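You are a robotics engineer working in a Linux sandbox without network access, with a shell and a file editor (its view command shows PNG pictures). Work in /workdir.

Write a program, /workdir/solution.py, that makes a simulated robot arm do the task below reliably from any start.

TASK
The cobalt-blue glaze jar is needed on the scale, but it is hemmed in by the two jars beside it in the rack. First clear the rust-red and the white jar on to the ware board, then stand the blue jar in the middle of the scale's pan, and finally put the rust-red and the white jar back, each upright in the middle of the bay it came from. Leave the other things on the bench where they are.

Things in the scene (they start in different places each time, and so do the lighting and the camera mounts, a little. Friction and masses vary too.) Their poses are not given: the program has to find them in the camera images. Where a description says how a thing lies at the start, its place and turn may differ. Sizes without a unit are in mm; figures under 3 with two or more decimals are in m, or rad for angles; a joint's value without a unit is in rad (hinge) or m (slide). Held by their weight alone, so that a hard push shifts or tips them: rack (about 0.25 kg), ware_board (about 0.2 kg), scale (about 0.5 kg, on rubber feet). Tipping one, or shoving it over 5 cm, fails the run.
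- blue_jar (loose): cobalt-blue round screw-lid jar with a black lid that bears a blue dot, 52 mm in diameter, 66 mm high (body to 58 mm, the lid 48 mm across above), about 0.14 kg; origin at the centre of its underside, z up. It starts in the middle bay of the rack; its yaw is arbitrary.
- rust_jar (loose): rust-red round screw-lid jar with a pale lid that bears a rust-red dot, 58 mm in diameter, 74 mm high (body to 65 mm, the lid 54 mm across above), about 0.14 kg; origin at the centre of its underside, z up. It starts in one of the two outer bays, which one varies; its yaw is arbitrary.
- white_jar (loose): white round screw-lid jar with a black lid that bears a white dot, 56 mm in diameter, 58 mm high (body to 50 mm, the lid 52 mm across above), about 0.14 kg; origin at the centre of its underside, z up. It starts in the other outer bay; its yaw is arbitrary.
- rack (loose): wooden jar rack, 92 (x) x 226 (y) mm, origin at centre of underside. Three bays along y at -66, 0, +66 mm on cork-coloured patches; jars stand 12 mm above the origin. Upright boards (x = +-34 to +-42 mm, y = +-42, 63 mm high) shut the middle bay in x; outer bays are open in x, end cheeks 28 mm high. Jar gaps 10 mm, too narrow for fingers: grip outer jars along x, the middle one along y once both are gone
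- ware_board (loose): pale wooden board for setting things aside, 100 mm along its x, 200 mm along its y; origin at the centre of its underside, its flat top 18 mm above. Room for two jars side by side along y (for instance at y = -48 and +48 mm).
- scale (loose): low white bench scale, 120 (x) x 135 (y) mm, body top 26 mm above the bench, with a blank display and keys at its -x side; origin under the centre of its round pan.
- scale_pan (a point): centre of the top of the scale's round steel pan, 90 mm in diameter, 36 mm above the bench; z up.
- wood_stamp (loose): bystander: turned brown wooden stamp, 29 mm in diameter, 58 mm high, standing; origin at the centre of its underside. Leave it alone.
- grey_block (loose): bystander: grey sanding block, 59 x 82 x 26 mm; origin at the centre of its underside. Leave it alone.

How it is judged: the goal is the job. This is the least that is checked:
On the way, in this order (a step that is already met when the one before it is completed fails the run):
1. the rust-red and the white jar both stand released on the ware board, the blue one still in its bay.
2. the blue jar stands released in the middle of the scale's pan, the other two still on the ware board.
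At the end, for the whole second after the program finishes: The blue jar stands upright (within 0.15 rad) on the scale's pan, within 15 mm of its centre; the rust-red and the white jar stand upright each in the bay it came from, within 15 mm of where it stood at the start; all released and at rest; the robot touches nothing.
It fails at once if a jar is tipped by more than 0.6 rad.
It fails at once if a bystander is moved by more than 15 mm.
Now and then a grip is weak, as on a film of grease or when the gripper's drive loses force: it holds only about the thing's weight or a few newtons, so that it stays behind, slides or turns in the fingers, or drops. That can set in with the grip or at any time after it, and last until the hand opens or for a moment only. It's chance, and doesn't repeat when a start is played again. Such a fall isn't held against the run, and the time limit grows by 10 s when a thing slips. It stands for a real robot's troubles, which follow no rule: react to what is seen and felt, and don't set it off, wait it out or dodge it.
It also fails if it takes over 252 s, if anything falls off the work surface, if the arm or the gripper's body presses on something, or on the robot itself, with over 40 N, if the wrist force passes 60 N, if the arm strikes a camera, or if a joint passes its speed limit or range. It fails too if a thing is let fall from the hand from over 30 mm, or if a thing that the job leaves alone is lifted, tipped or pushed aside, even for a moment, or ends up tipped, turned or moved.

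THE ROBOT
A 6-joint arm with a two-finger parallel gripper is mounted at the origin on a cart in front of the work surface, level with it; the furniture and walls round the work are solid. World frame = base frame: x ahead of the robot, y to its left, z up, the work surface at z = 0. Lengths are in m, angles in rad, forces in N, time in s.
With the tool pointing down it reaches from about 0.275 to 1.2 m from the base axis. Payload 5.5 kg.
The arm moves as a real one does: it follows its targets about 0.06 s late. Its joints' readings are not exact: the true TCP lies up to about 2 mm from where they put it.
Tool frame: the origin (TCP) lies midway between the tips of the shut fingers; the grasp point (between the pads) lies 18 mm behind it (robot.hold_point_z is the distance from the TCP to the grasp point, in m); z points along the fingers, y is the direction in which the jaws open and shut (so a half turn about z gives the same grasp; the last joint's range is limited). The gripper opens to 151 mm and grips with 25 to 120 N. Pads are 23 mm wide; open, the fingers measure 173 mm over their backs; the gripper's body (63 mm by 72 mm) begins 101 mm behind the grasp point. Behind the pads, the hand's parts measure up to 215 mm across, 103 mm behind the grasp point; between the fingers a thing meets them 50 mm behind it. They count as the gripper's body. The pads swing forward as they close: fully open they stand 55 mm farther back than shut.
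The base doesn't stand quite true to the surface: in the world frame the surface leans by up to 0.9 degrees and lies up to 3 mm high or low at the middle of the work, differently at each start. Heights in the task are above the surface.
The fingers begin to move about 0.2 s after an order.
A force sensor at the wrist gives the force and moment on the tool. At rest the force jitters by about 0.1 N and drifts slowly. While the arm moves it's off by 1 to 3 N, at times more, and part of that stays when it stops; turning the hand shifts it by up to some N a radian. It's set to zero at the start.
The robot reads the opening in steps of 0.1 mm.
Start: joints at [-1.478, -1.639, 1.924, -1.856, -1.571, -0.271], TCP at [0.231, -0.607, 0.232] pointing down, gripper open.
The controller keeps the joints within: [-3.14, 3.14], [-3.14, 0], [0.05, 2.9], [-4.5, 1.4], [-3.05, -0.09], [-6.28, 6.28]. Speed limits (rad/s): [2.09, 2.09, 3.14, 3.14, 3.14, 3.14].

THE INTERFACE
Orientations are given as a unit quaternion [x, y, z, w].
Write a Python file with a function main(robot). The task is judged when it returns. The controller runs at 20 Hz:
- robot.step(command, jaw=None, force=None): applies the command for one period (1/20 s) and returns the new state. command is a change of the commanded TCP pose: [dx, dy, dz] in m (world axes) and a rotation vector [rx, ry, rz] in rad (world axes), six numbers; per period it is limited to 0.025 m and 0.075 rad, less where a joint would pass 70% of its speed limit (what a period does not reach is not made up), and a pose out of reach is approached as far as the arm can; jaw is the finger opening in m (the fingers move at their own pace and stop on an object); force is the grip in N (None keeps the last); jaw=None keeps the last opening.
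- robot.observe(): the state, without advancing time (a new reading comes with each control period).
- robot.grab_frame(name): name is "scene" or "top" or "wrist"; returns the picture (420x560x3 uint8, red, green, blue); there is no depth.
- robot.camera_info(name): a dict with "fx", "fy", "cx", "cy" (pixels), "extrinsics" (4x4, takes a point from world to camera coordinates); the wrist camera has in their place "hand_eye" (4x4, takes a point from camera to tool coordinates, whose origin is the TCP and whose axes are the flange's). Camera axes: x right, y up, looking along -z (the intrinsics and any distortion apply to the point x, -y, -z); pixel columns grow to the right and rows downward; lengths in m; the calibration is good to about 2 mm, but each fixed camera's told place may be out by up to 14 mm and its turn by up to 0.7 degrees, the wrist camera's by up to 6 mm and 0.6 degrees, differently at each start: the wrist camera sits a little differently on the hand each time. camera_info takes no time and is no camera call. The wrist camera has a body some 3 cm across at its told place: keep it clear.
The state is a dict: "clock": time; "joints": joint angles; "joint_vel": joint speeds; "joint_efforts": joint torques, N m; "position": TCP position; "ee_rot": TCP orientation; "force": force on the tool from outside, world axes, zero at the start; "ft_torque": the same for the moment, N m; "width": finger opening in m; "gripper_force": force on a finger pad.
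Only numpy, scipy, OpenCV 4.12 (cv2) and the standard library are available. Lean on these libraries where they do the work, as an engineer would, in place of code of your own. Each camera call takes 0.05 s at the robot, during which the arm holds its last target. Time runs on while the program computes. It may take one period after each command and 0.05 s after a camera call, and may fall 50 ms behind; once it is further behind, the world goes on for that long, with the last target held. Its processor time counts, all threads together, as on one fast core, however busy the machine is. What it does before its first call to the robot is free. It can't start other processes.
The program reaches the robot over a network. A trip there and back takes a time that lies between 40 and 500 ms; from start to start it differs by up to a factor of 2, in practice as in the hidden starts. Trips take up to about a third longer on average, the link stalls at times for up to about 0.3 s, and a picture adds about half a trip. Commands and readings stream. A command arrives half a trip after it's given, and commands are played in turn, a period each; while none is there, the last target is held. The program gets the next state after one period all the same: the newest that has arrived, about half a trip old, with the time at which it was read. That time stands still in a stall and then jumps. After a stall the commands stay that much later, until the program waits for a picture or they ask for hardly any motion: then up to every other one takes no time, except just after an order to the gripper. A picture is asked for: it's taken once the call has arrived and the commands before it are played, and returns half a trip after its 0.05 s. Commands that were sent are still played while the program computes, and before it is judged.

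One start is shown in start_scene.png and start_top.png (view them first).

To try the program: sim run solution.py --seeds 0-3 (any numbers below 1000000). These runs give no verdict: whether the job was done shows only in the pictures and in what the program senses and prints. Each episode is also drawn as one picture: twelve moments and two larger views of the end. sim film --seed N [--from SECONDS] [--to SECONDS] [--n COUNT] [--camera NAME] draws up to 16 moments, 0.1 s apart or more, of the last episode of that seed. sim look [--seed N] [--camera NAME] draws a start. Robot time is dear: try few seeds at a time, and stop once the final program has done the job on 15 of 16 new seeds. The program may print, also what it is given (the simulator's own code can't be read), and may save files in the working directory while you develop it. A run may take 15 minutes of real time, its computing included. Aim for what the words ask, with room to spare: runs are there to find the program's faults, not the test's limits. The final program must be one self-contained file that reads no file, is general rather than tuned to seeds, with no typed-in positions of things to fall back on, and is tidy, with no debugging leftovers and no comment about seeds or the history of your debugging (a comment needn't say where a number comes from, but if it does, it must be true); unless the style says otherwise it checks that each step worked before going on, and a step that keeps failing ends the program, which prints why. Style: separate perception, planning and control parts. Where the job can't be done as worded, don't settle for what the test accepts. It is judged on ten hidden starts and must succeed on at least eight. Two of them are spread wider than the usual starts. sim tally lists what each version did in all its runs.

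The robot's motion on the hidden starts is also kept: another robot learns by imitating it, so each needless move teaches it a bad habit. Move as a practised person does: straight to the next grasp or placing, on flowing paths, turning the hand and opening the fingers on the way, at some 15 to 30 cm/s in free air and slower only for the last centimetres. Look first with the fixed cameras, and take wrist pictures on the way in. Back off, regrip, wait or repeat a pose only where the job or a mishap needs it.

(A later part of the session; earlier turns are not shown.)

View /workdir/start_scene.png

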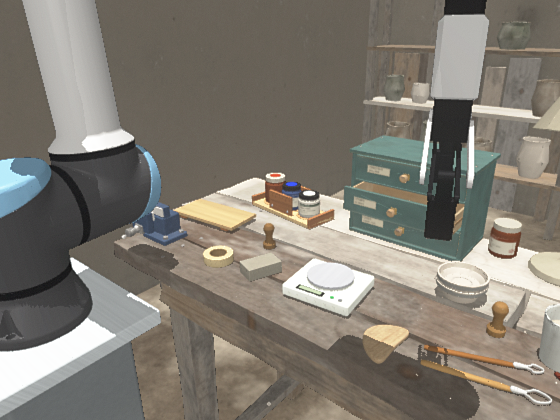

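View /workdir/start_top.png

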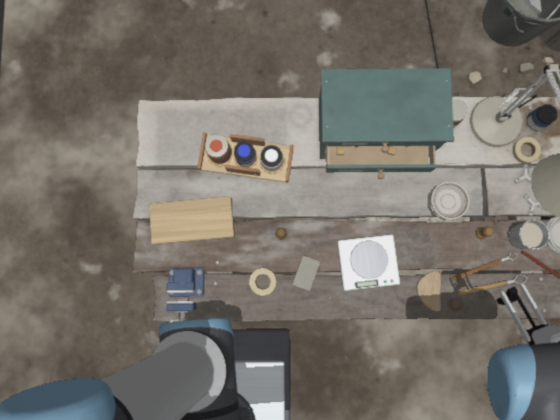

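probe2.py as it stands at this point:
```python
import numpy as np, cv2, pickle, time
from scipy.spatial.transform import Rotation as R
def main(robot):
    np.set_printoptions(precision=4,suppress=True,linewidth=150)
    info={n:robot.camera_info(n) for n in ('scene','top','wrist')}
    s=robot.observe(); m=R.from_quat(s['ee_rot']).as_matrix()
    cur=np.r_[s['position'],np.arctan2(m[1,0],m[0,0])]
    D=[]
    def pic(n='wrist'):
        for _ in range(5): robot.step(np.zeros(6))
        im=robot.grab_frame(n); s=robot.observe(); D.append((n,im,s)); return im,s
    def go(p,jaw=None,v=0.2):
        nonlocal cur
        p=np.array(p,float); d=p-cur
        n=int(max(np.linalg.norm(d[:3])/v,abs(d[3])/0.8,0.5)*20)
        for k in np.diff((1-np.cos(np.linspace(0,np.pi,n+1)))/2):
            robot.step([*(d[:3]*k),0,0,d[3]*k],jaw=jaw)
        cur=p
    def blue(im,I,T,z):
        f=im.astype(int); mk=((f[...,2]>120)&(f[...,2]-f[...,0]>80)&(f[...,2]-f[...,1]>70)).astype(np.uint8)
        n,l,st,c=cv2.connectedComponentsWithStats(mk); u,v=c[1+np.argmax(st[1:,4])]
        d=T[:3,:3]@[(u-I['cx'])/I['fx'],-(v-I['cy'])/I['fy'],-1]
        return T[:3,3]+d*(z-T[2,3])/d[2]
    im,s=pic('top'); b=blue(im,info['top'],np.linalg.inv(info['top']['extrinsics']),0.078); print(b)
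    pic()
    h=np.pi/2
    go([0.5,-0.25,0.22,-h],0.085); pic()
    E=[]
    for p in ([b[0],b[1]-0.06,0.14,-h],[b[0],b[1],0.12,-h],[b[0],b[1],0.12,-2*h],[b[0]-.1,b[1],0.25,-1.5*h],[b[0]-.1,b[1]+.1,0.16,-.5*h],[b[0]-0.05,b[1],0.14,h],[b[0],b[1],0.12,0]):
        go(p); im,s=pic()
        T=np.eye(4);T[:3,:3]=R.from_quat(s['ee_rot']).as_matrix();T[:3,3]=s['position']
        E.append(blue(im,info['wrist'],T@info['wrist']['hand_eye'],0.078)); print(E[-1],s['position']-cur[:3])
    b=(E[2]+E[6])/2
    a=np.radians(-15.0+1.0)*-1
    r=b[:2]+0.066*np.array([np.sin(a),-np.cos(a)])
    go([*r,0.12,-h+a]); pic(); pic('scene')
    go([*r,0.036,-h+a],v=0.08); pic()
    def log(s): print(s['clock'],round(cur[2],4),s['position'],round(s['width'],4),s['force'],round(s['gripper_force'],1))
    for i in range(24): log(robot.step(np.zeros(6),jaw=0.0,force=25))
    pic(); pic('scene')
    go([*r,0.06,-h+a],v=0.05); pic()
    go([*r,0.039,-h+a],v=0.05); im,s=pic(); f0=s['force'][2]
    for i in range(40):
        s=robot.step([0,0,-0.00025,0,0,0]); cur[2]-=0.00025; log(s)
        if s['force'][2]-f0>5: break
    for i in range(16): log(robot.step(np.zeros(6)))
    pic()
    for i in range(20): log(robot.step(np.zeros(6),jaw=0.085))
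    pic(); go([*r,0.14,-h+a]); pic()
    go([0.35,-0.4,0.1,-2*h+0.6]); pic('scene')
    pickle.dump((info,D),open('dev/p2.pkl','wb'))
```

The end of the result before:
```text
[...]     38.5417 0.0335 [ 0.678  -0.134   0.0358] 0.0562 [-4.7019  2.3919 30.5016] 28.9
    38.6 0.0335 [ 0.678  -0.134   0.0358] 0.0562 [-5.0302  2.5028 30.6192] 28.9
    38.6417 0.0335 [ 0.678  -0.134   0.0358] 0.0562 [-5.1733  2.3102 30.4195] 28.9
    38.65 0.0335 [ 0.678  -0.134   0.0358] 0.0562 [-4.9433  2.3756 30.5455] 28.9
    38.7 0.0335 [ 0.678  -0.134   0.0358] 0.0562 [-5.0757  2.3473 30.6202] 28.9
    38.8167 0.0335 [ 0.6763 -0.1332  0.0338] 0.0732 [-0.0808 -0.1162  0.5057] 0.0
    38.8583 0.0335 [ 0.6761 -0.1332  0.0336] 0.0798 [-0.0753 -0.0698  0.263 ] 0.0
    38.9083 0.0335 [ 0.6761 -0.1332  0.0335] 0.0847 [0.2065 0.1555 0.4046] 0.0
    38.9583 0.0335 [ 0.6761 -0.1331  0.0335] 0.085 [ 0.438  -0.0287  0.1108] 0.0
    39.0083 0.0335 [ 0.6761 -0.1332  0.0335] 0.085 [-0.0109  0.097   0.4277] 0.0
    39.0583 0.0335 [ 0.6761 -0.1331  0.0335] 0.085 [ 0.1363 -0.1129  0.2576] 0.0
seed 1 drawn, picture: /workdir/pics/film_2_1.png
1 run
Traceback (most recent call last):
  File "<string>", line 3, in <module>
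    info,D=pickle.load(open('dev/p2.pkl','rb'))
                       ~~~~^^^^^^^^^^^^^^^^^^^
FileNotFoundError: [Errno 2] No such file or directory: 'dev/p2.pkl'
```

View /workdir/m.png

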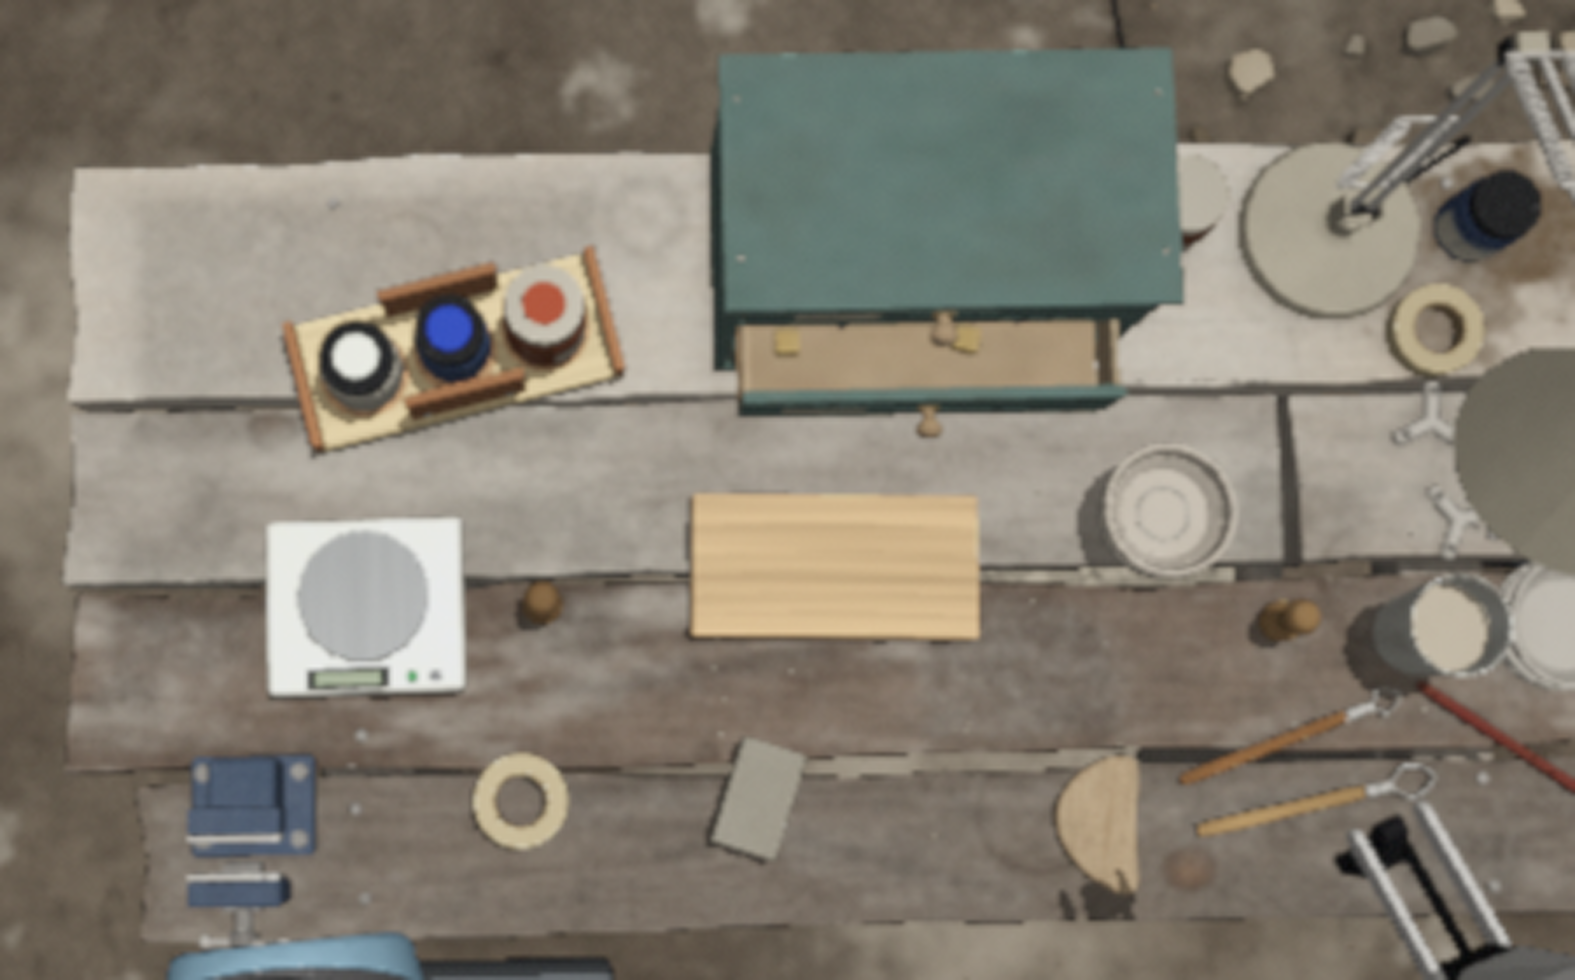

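```bash
cd /workdir; python3 - <<'E'
s=open('probe2.py').read()
s=s.replace("D.append((n,im,s)); return","D.append((n,im,s)); pickle.dump((info,D),open('dev/p2_%d.pkl'%int(info['top']['fx']*100),'wb')); return")
s=s[:s.index("    a=np.radians(-15")]
s+='''    f=im.astype(int); mk=((f[...,0]>130)&(f[...,0]>1.7*f[...,1])&(f[...,0]>2*f[...,2])).astype(np.uint8)
    dt=cv2.distanceTransform(mk,cv2.DIST_L2,5); v,u=np.unravel_index(dt.argmax(),dt.shape)
    I=info['wrist'];C=T@I['hand_eye'];d=C[:3,:3]@[(u-I['cx'])/I['fx'],-(v-I['cy'])/I['fy'],-1]
    r=(C[:3,3]+d*(0.086-C[2,3])/d[2]-E[6])[:2]; print(r)
    if abs(np.linalg.norm(r)-0.066)>0.005: return
    a=np.arctan(-r[0]/r[1]); r=r+b[:2]
    go([*r,0.12,-h+a]); pic(); pic('scene')
    go([*r,0.036,-h+a],v=0.08); pic()
    for i in range(12): robot.step(np.zeros(6),jaw=0.0,force=25)
    pic()
    go([*r,0.13,-h+a],v=0.1); pic()
    go([*r,0.037,-h+a],v=0.05); pic()
    for i in range(12): robot.step(np.zeros(6),jaw=0.085)
    go([*r,0.14,-h+a]); go([0.45,0,0.14,-h]); pic(); go([0.42,-0.33,0.14,-h]); pic()
    go([0.3,-0.45,0.1,-2*h+0.6]); pic('scene')
'''
open('probe2.py','w').write(s)
E
sim run probe2.py --seeds 4-5; ls dev;  python3 -c "
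import cv2,numpy as np,pickle,glob
info,D=pickle.load(open(sorted(glob.glob('dev/p2_*.pkl'))[0],'rb'))
I=[d[1][...,::-1] for d in D]; print(len(I))
while len(I)<20: I.append(I[0]*0)
cv2.imwrite('m.png',np.vstack([np.hstack(I[k:k+4]) for k in range(0,20,4)]))"
```

View /workdir/m.png

```text
seed 4: ran (43.61 s)
  peaks (forces smoothed over 0.04 s; joint_speed as a share of its limit): {'wrist_N': 5.7, 'joint_speed': 0.44}
  printed:
    [0.5859 0.0129 0.078 ]
    [0.5976 0.0095 0.078 ] [-0.  0. -0.]
    [0.5983 0.0099 0.078 ] [-0. -0.  0.]
    [0.5978 0.0095 0.078 ] [ 0. -0.  0.]
    [0.595  0.0132 0.078 ] [-0.  0.  0.]
    [0.5985 0.0118 0.078 ] [-0. -0. -0.]
    [0.597  0.0105 0.078 ] [ 0. -0.  0.]
    [0.5979 0.0107 0.078 ] [-0. -0.  0.]
    [0.009  0.0637]
seed 5: ran (22.72 s)
  peaks (forces smoothed over 0.04 s; joint_speed as a share of its limit): {'wrist_N': 3.04, 'joint_speed': 0.46}
  printed:
    [ 0.5903 -0.1104  0.078 ]
    [ 0.5918 -0.1147  0.078 ] [ 0.  0. -0.]
    [ 0.592  -0.1143  0.078 ] [-0.  0. -0.]
    [ 0.589  -0.1091  0.078 ] [-0.  0. -0.]
    [ 0.5883 -0.1121  0.078 ] [-0. -0. -0.]
    [ 0.5944 -0.1138  0.078 ] [-0.  0. -0.]
    [ 0.5939 -0.107   0.078 ] [-0. -0.  0.]
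    [ 0.597  -0.1113  0.078 ] [-0. -0. -0.]
    [-0.0131 -0.07  ]
seed 4 drawn, picture: /workdir/pics/film_4_4.png
seed 5 drawn, picture: /workdir/pics/film_4_5.png
2 run
p0.pkl
p2_55255.pkl
s80.png
w80.png
19
```

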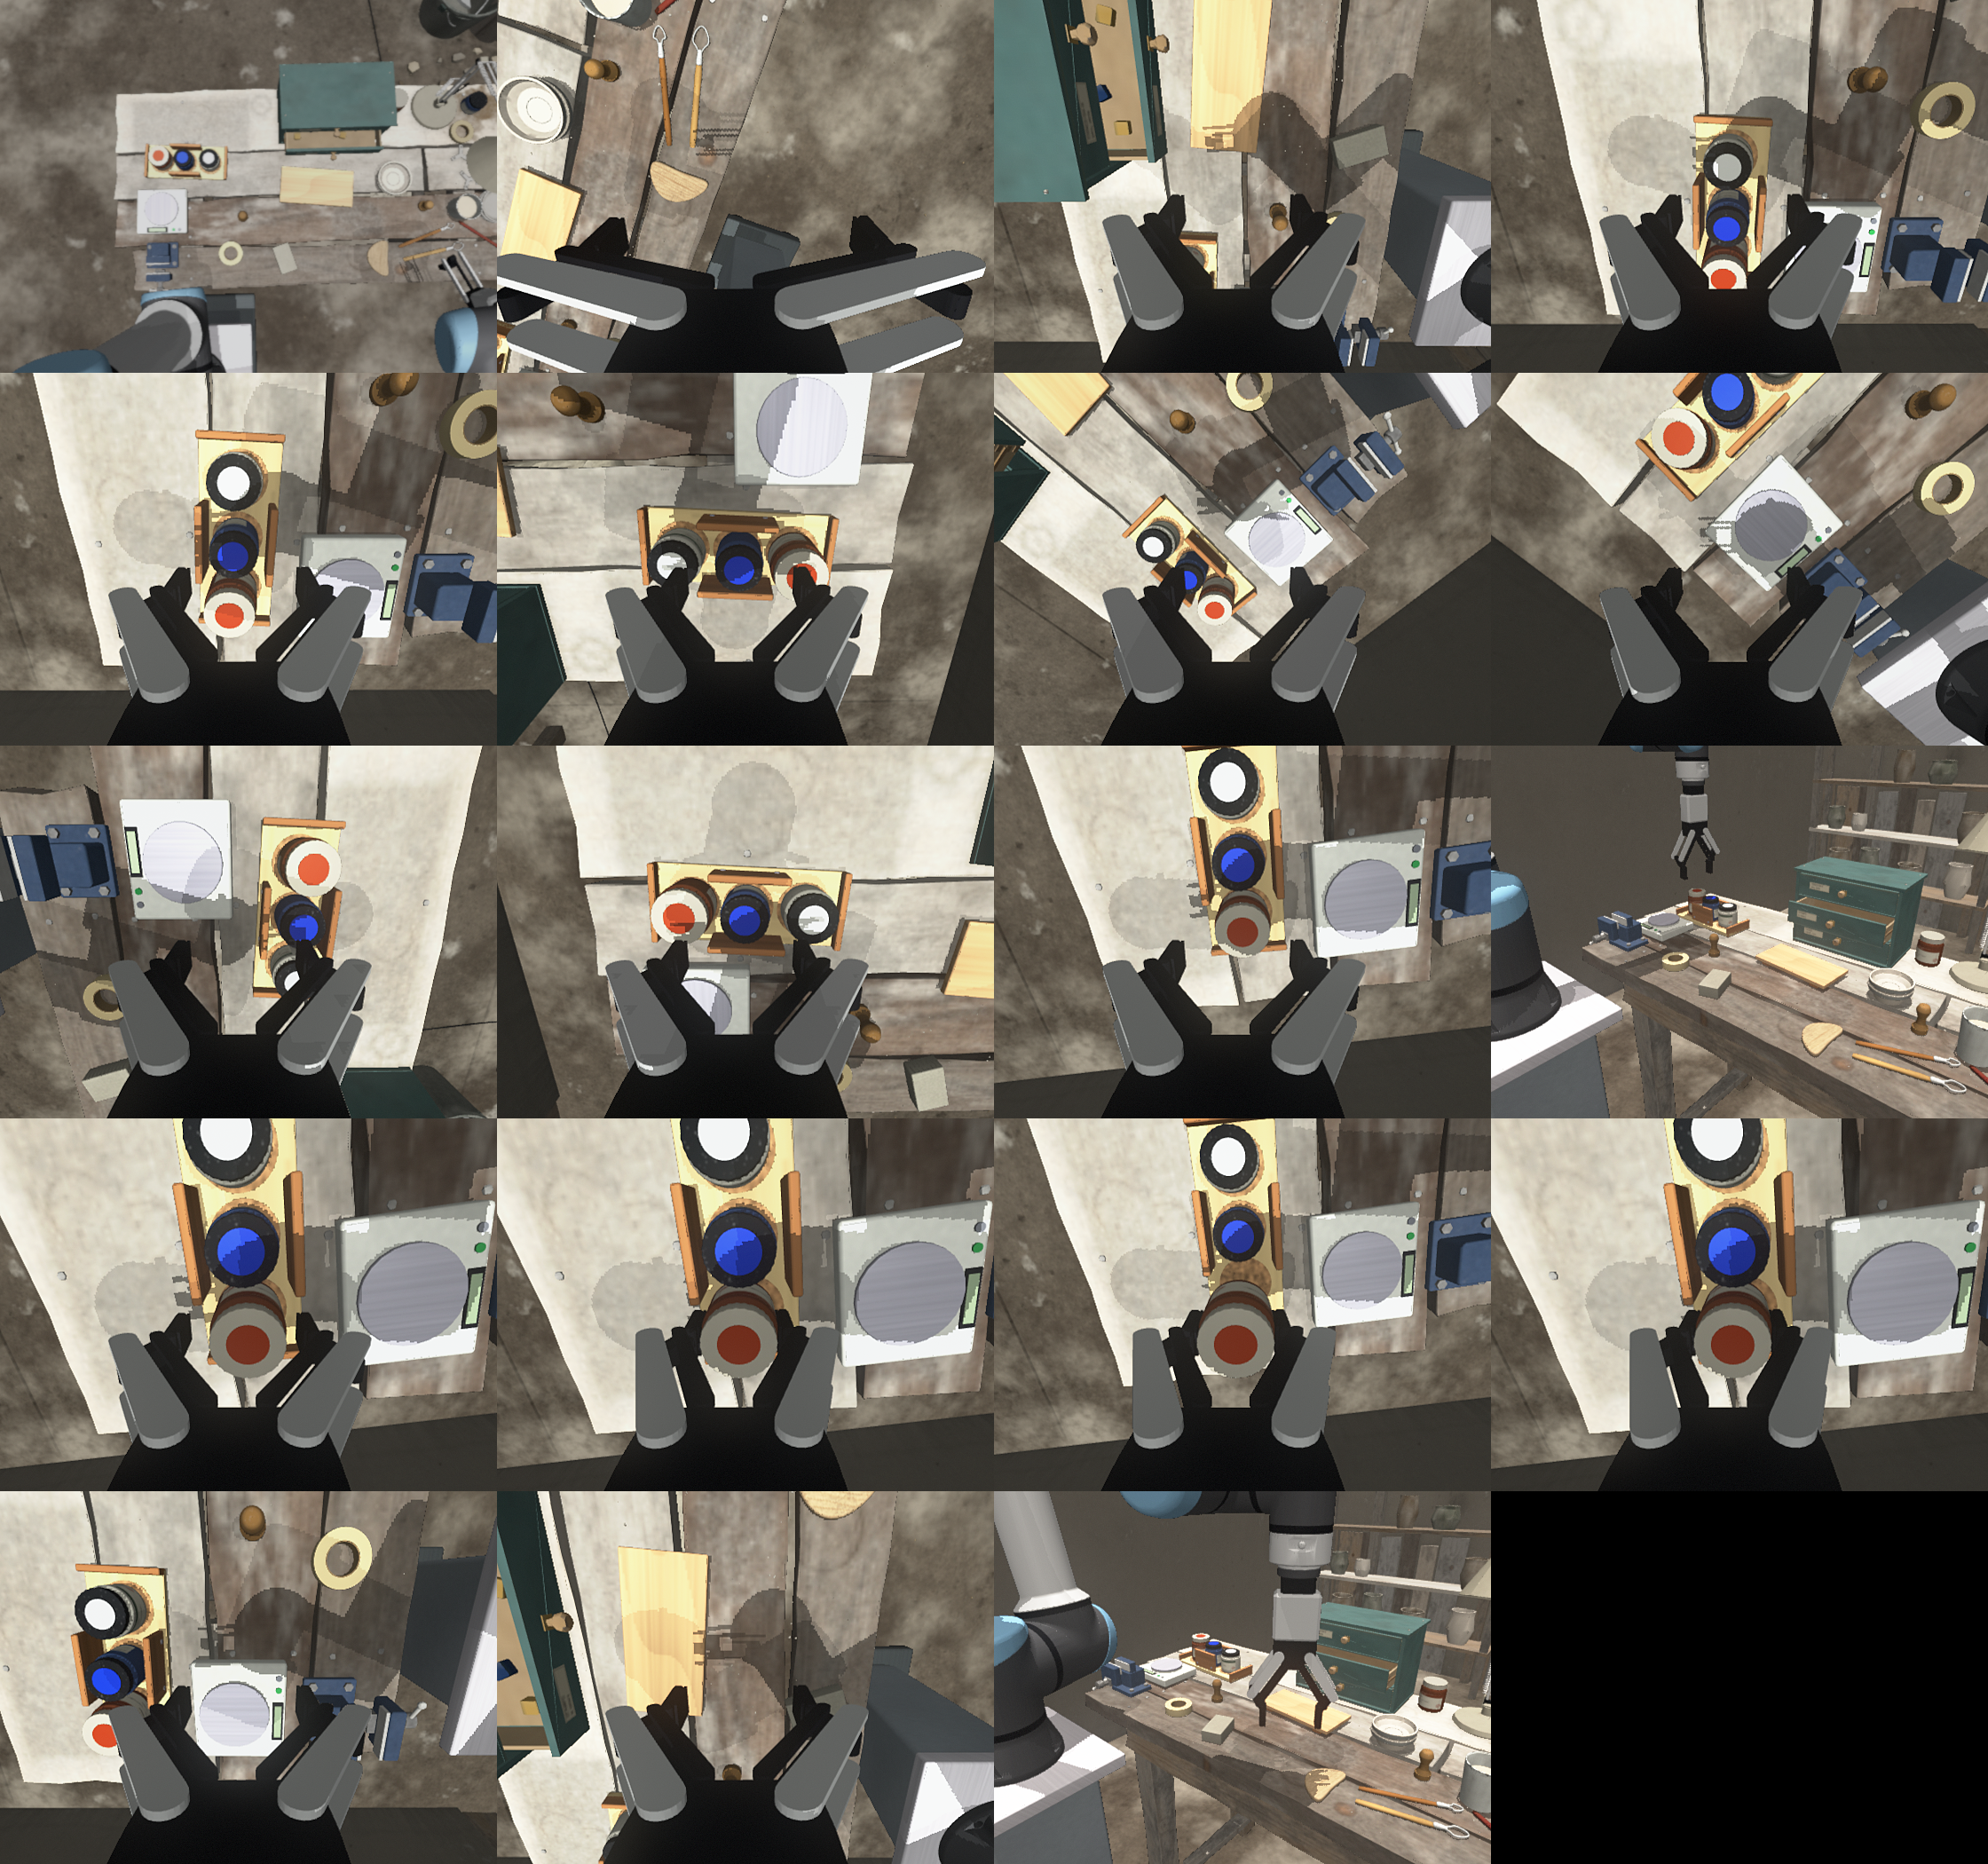

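```bash
cd /workdir; cat > dev/ba.py <<'E'
import cv2,numpy as np,pickle
from scipy.spatial.transform import Rotation as R
from scipy.optimize import least_squares
from scipy.ndimage import map_coordinates
np.set_printoptions(precision=4,suppress=True,linewidth=150)
info,D=pickle.load(open('dev/p2_55255.pkl','rb')); I=info['wrist']; print(I)
def T(s):
    t=np.eye(4);t[:3,:3]=R.from_quat(s['ee_rot']).as_matrix();t[:3,3]=s['position'];return t
def proj(C,P,f=1,k=0):
    q=(P-C[:3,3])@C[:3,:3]; x=q[:,0]/-q[:,2]; y=q[:,1]/q[:,2]; g=f*(1+k*(x*x+y*y))
    return np.c_[I['cx']+I['fx']*x*g,I['cy']+I['fy']*y*g]
a=np.linspace(0,2*np.pi,90,endpoint=False); U=np.c_[np.cos(a),np.sin(a),0*a]
P0=np.array([[0.5978,0.0103,0.078],[0.603,0.075,0.086],[0.595,-0.055,0.070]]); r0=[.014,.015,.015]
W=[(0,0,1),(0,-1,0),(0,1,0)]
obs=[]
for i,(n,im,s) in enumerate(D):
    if n!='wrist' or i>12 or i<3: continue
    C=T(s)@I['hand_eye']
    for j in range(3):
        p=proj(C,P0[j]+r0[j]*U); ch=cv2.GaussianBlur(im.astype(float)@W[j],(0,0),.7)
        if p.min()<5: continue
        for reach in (6,3):
            c=p.mean(0); nn=(p-c)/np.linalg.norm(p-c,axis=1)[:,None]
            t=np.arange(-reach,reach+.01,.1); S=p[:,None]+nn[:,None]*t[None,:,None]
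            v=map_coordinates(ch,[S[...,1],S[...,0]],order=3); g=-np.gradient(v,axis=1)
            e=p+nn*t[g.argmax(1)][:,None]
            A=np.c_[nn,np.ones(90)]; x=least_squares(lambda x:A@x-t[g.argmax(1)],np.zeros(3),loss='cauchy',f_scale=.5)
            p=p+nn*(A@x.x)[:,None]
        ok=abs(x.fun)<1
        print(i,j,ok.mean(),x.fun[ok].std())
        if ok.mean()>.85: obs.append((i,j,e[ok]))
def res(x,free):
    H=I['hand_eye'].copy(); H[:3,3]+=x[:3]; H[:3,:3]=R.from_rotvec(x[3:6]).as_matrix()@H[:3,:3]
    o=[]
    for i,j,e in obs:
        C=T(D[i][2])@H; P=x[6+3*j:9+3*j]
        xy=(e-[I['cx'],I['cy']])/I['fx']/(1+x[18]); xy=xy/(1+x[19]*(xy**2).sum(1))[:,None]
        d=np.c_[xy[:,0],-xy[:,1],-np.ones(len(e))]@C[:3,:3].T; k=(P[2]-C[2,3])/d[:,2]
        q=C[:3,3]+d*k[:,None]; o.append((np.linalg.norm(q-P,axis=1)-x[15+j])/k*I['fx'])
    return np.r_[np.concatenate(o),x[2]*1e4,x[18:]*free]
for free in ([1e5,1e5],[1e5,0],[0,0]):
    r=least_squares(res,np.r_[np.zeros(6),P0.ravel(),r0,0,0],args=(np.array(free),),x_scale=.001)
    print(r.x,r.fun.std())
def crop(i,x,y,w,h,k): return cv2.resize(D[i][1][y:y+h,x:x+w,::-1],None,fx=k,fy=k,interpolation=cv2.INTER_NEAREST)
cv2.imwrite('m.png',np.vstack([np.hstack([crop(18,200,20,200,260,3),crop(14,180,40,380,260,3)]),np.hstack([crop(5,240,0,200,260,3),crop(17,90,160,380,260,3)])]))
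E
python3 dev/ba.py
```

View /workdir/m.png

```text
{'fx': 323.5863622054583, 'fy': 323.5863622054583, 'cx': 283.2499278619002, 'cy': 215.04941994109004, 'hand_eye': array([[-0.0001,  0.94  ,  0.3411,  0.0917],
       [ 1.    ,  0.0004, -0.0007,  0.0061],
       [-0.0008,  0.3411, -0.94  , -0.2241],
       [ 0.    ,  0.    ,  0.    ,  1.    ]])}
3 0 1.0 0.08791722320513874
3 1 0.7666666666666667 0.27386919444888
3 2 1.0 0.21530746746955426
4 0 1.0 0.10614601130502643
4 1 1.0 0.3344330165196895
4 2 1.0 0.2826044952673155
5 0 1.0 0.10209282706755336
5 1 0.8 0.24334629764347157
5 2 0.8111111111111111 0.3997770370704814
6 0 0.6888888888888889 0.24681283509618906
6 1 1.0 0.1499824658896034
6 2 1.0 0.2116354263686792
7 1 1.0 0.2677046684594905
8 0 0.7888888888888889 0.16237504060285093
8 1 1.0 0.264259785078438
8 2 0.5555555555555556 0.4655587312729214
9 0 1.0 0.11741942716621594
9 1 1.0 0.23062790549832132
9 2 1.0 0.15238112658334355
10 0 1.0 0.10300689374543698
10 1 1.0 0.21271596845707577
10 2 1.0 0.3719558013063367
12 0 1.0 0.10311028992449704
12 1 0.9666666666666667 0.4026016001193439
[ 0.001   0.     -0.     -0.0049 -0.0003  0.0078  0.5976  0.0099  0.0757  0.6028  0.0716  0.0837  0.5955 -0.0591  0.0683  0.0151  0.015   0.0152
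  0.     -0.    ] 0.16723674363661992
[ 0.001   0.     -0.     -0.005  -0.0005  0.008   0.5976  0.0099  0.0759  0.6028  0.0716  0.0839  0.5955 -0.0591  0.0685  0.0151  0.015   0.0152
  0.     -0.0033] 0.166538325554822
[ 0.0011  0.0001 -0.     -0.0048 -0.0005  0.008   0.5976  0.0099  0.0755  0.6028  0.0716  0.0835  0.5955 -0.0591  0.0681  0.0151  0.015   0.0152
  0.0018 -0.0032] 0.16589707124489755
```

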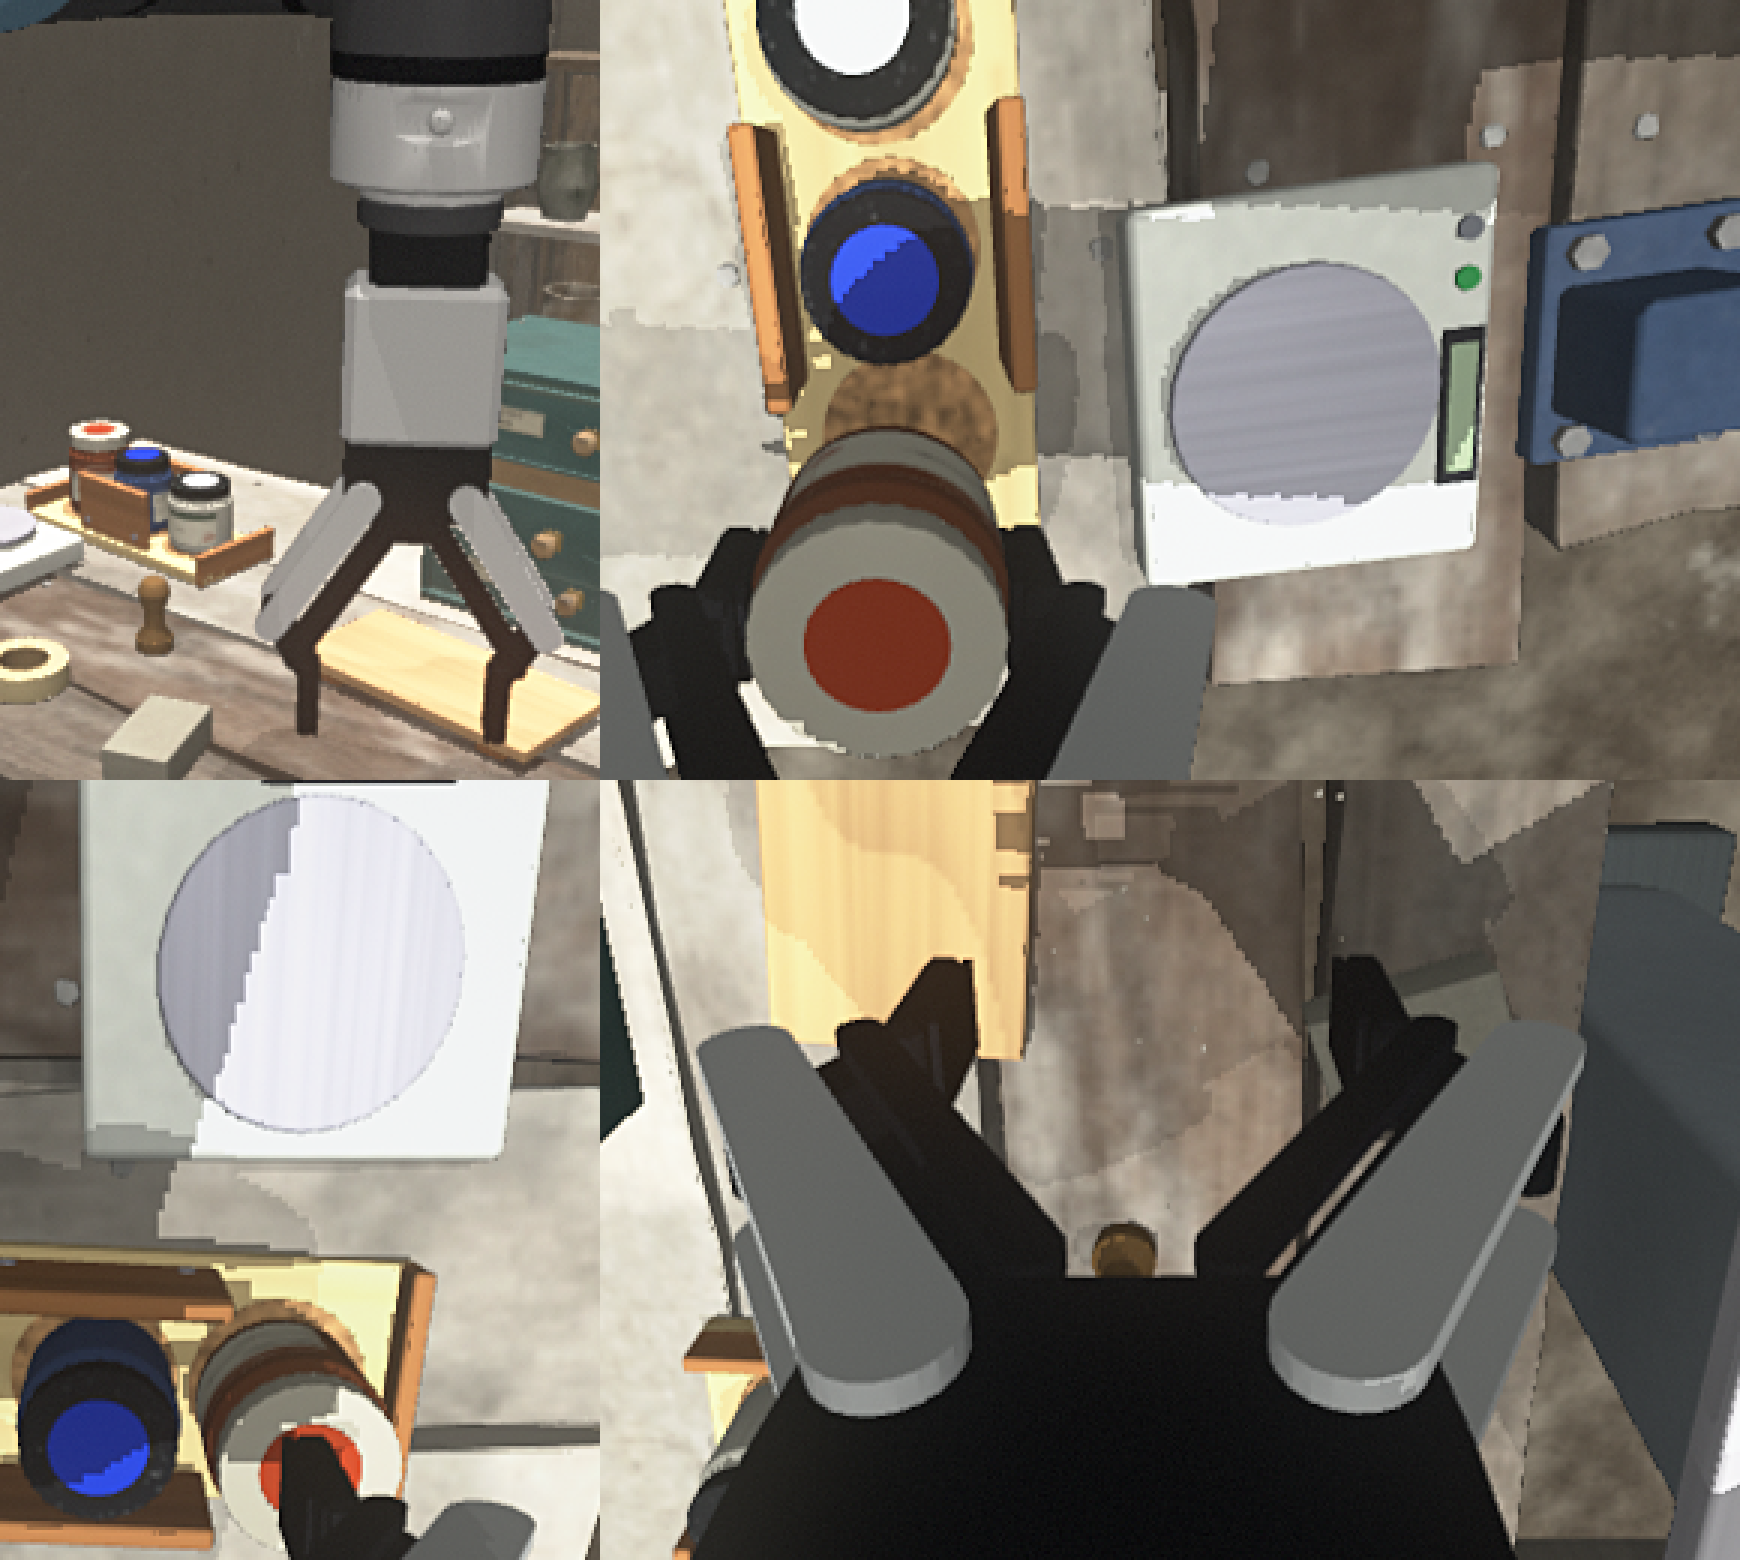

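```bash
cd /workdir; cat > dev/geo.py <<'E'
exec(open('dev/ba.py').read().split("a=np.linspace")[0])
H=I['hand_eye'].copy(); H[:3,3]+=[.001,0,0]; H[:3,:3]=R.from_rotvec([-.0049,-.0003,.0078]).as_matrix()@H[:3,:3]
def ray(C,u,v,I=I): return C[:3,3],C[:3,:3]@[(u-I['cx'])/I['fx'],-(v-I['cy'])/I['fy'],-1]
def edge(im,u,v,n):
    ch=cv2.GaussianBlur(im.max(2).astype(float),(0,0),.7); t=np.arange(-4,4,.05)
    g=np.gradient(map_coordinates(ch,[v+n[1]*t,u+n[0]*t],order=3)); k=t[g.argmax()]; return u+n[0]*k,v+n[1]*k
for nm,u,v,n,z in [('Ltop',207,219,(0,-1),-.0123),('Rtop',341,219,(0,-1),-.0123),('Lin',214,225,(1,0),-.0123),('Lin',215,240,(1,0),-.0123),('Rin',334,225,(-1,0),-.0123),('Rin',333,240,(-1,0),-.0123),('palm',250,325,(0,-1),-.119),('palm',283,325,(0,-1),-.119),('pl',245,319,(1,0),-.119),('pr',288,319,(-1,0),-.119)]:
    E=np.array([edge(D[i][1],u,v,n) for i in (2,7,10,17,6)]); e=np.median(E,0); o,d=ray(H,*e); print(nm,e,E.std(0),o+d*(z-o[2])/d[2])
def tri(*obs):
    A=0;b=0
    for i,u,v in obs:
        if i==0: C=np.linalg.inv(info['top']['extrinsics']); C[:2,3]+=[.0117,-.003]; o,d=ray(C,u,v,info['top'])
        else: o,d=ray(T(D[i][2])@H,u,v)
        d=d/np.linalg.norm(d); M=np.eye(3)-np.outer(d,d); A=A+M; b=b+M@o
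    return np.linalg.solve(A,b)
print('knob tip',tri((2,197,49),(17,85,147)))
print('drawer corner',tri((2,176,181),(17,65,298)))
print('top corner',tri((2,75,227),(0,315,143)))
cv2.imwrite('m.png',np.hstack([cv2.resize(D[i][1][:330,x:x+220,::-1],None,fx=3,fy=3) for i,x in ((2,0),(17,0),(0,280))]))
E
python3 dev/geo.py; for s in $(seq 9 32); do sim look --seed $s --camera top; done | tail -1
```

View /workdir/m.png

```text
{'fx': 323.5863622054583, 'fy': 323.5863622054583, 'cx': 283.2499278619002, 'cy': 215.04941994109004, 'hand_eye': array([[-0.0001,  0.94  ,  0.3411,  0.0917],
       [ 1.    ,  0.0004, -0.0007,  0.0061],
       [-0.0008,  0.3411, -0.94  , -0.2241],
       [ 0.    ,  0.    ,  0.    ,  1.    ]])}
Ltop [207.   218.75] [0.    0.882] [ 0.0136 -0.0466 -0.0123]
Rtop [341.   218.15] [0.     0.6285] [ 0.0131  0.047  -0.0123]
Lin [214.15 225.  ] [0.1568 0.    ] [ 0.0088 -0.042  -0.0123]
Lin [215.25 240.  ] [0.0775 0.    ] [-0.0027 -0.0421 -0.0123]
Rin [333.45 225.  ] [0.9252 0.    ] [ 0.008   0.042  -0.0123]
Rin [332.5 240. ] [0.02 0.  ] [-0.0036  0.0418 -0.0123]
palm [250.   325.25] [0.   0.08] [ 0.0085 -0.0071 -0.119 ]
palm [283.   325.35] [0.     0.3641] [ 0.0083  0.0059 -0.119 ]
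pl [245.2 319. ] [0.9589 0.    ] [ 0.0115 -0.0089 -0.119 ]
pr [287.45 319.  ] [0.04 0.  ] [ 0.0113  0.0077 -0.119 ]
knob tip [ 0.574  -0.3867  0.0974]
drawer corner [ 0.5989 -0.2652  0.1296]
top corner [ 0.6444 -0.2456  0.2142]
picture: /workdir/pics/look_34.png
```

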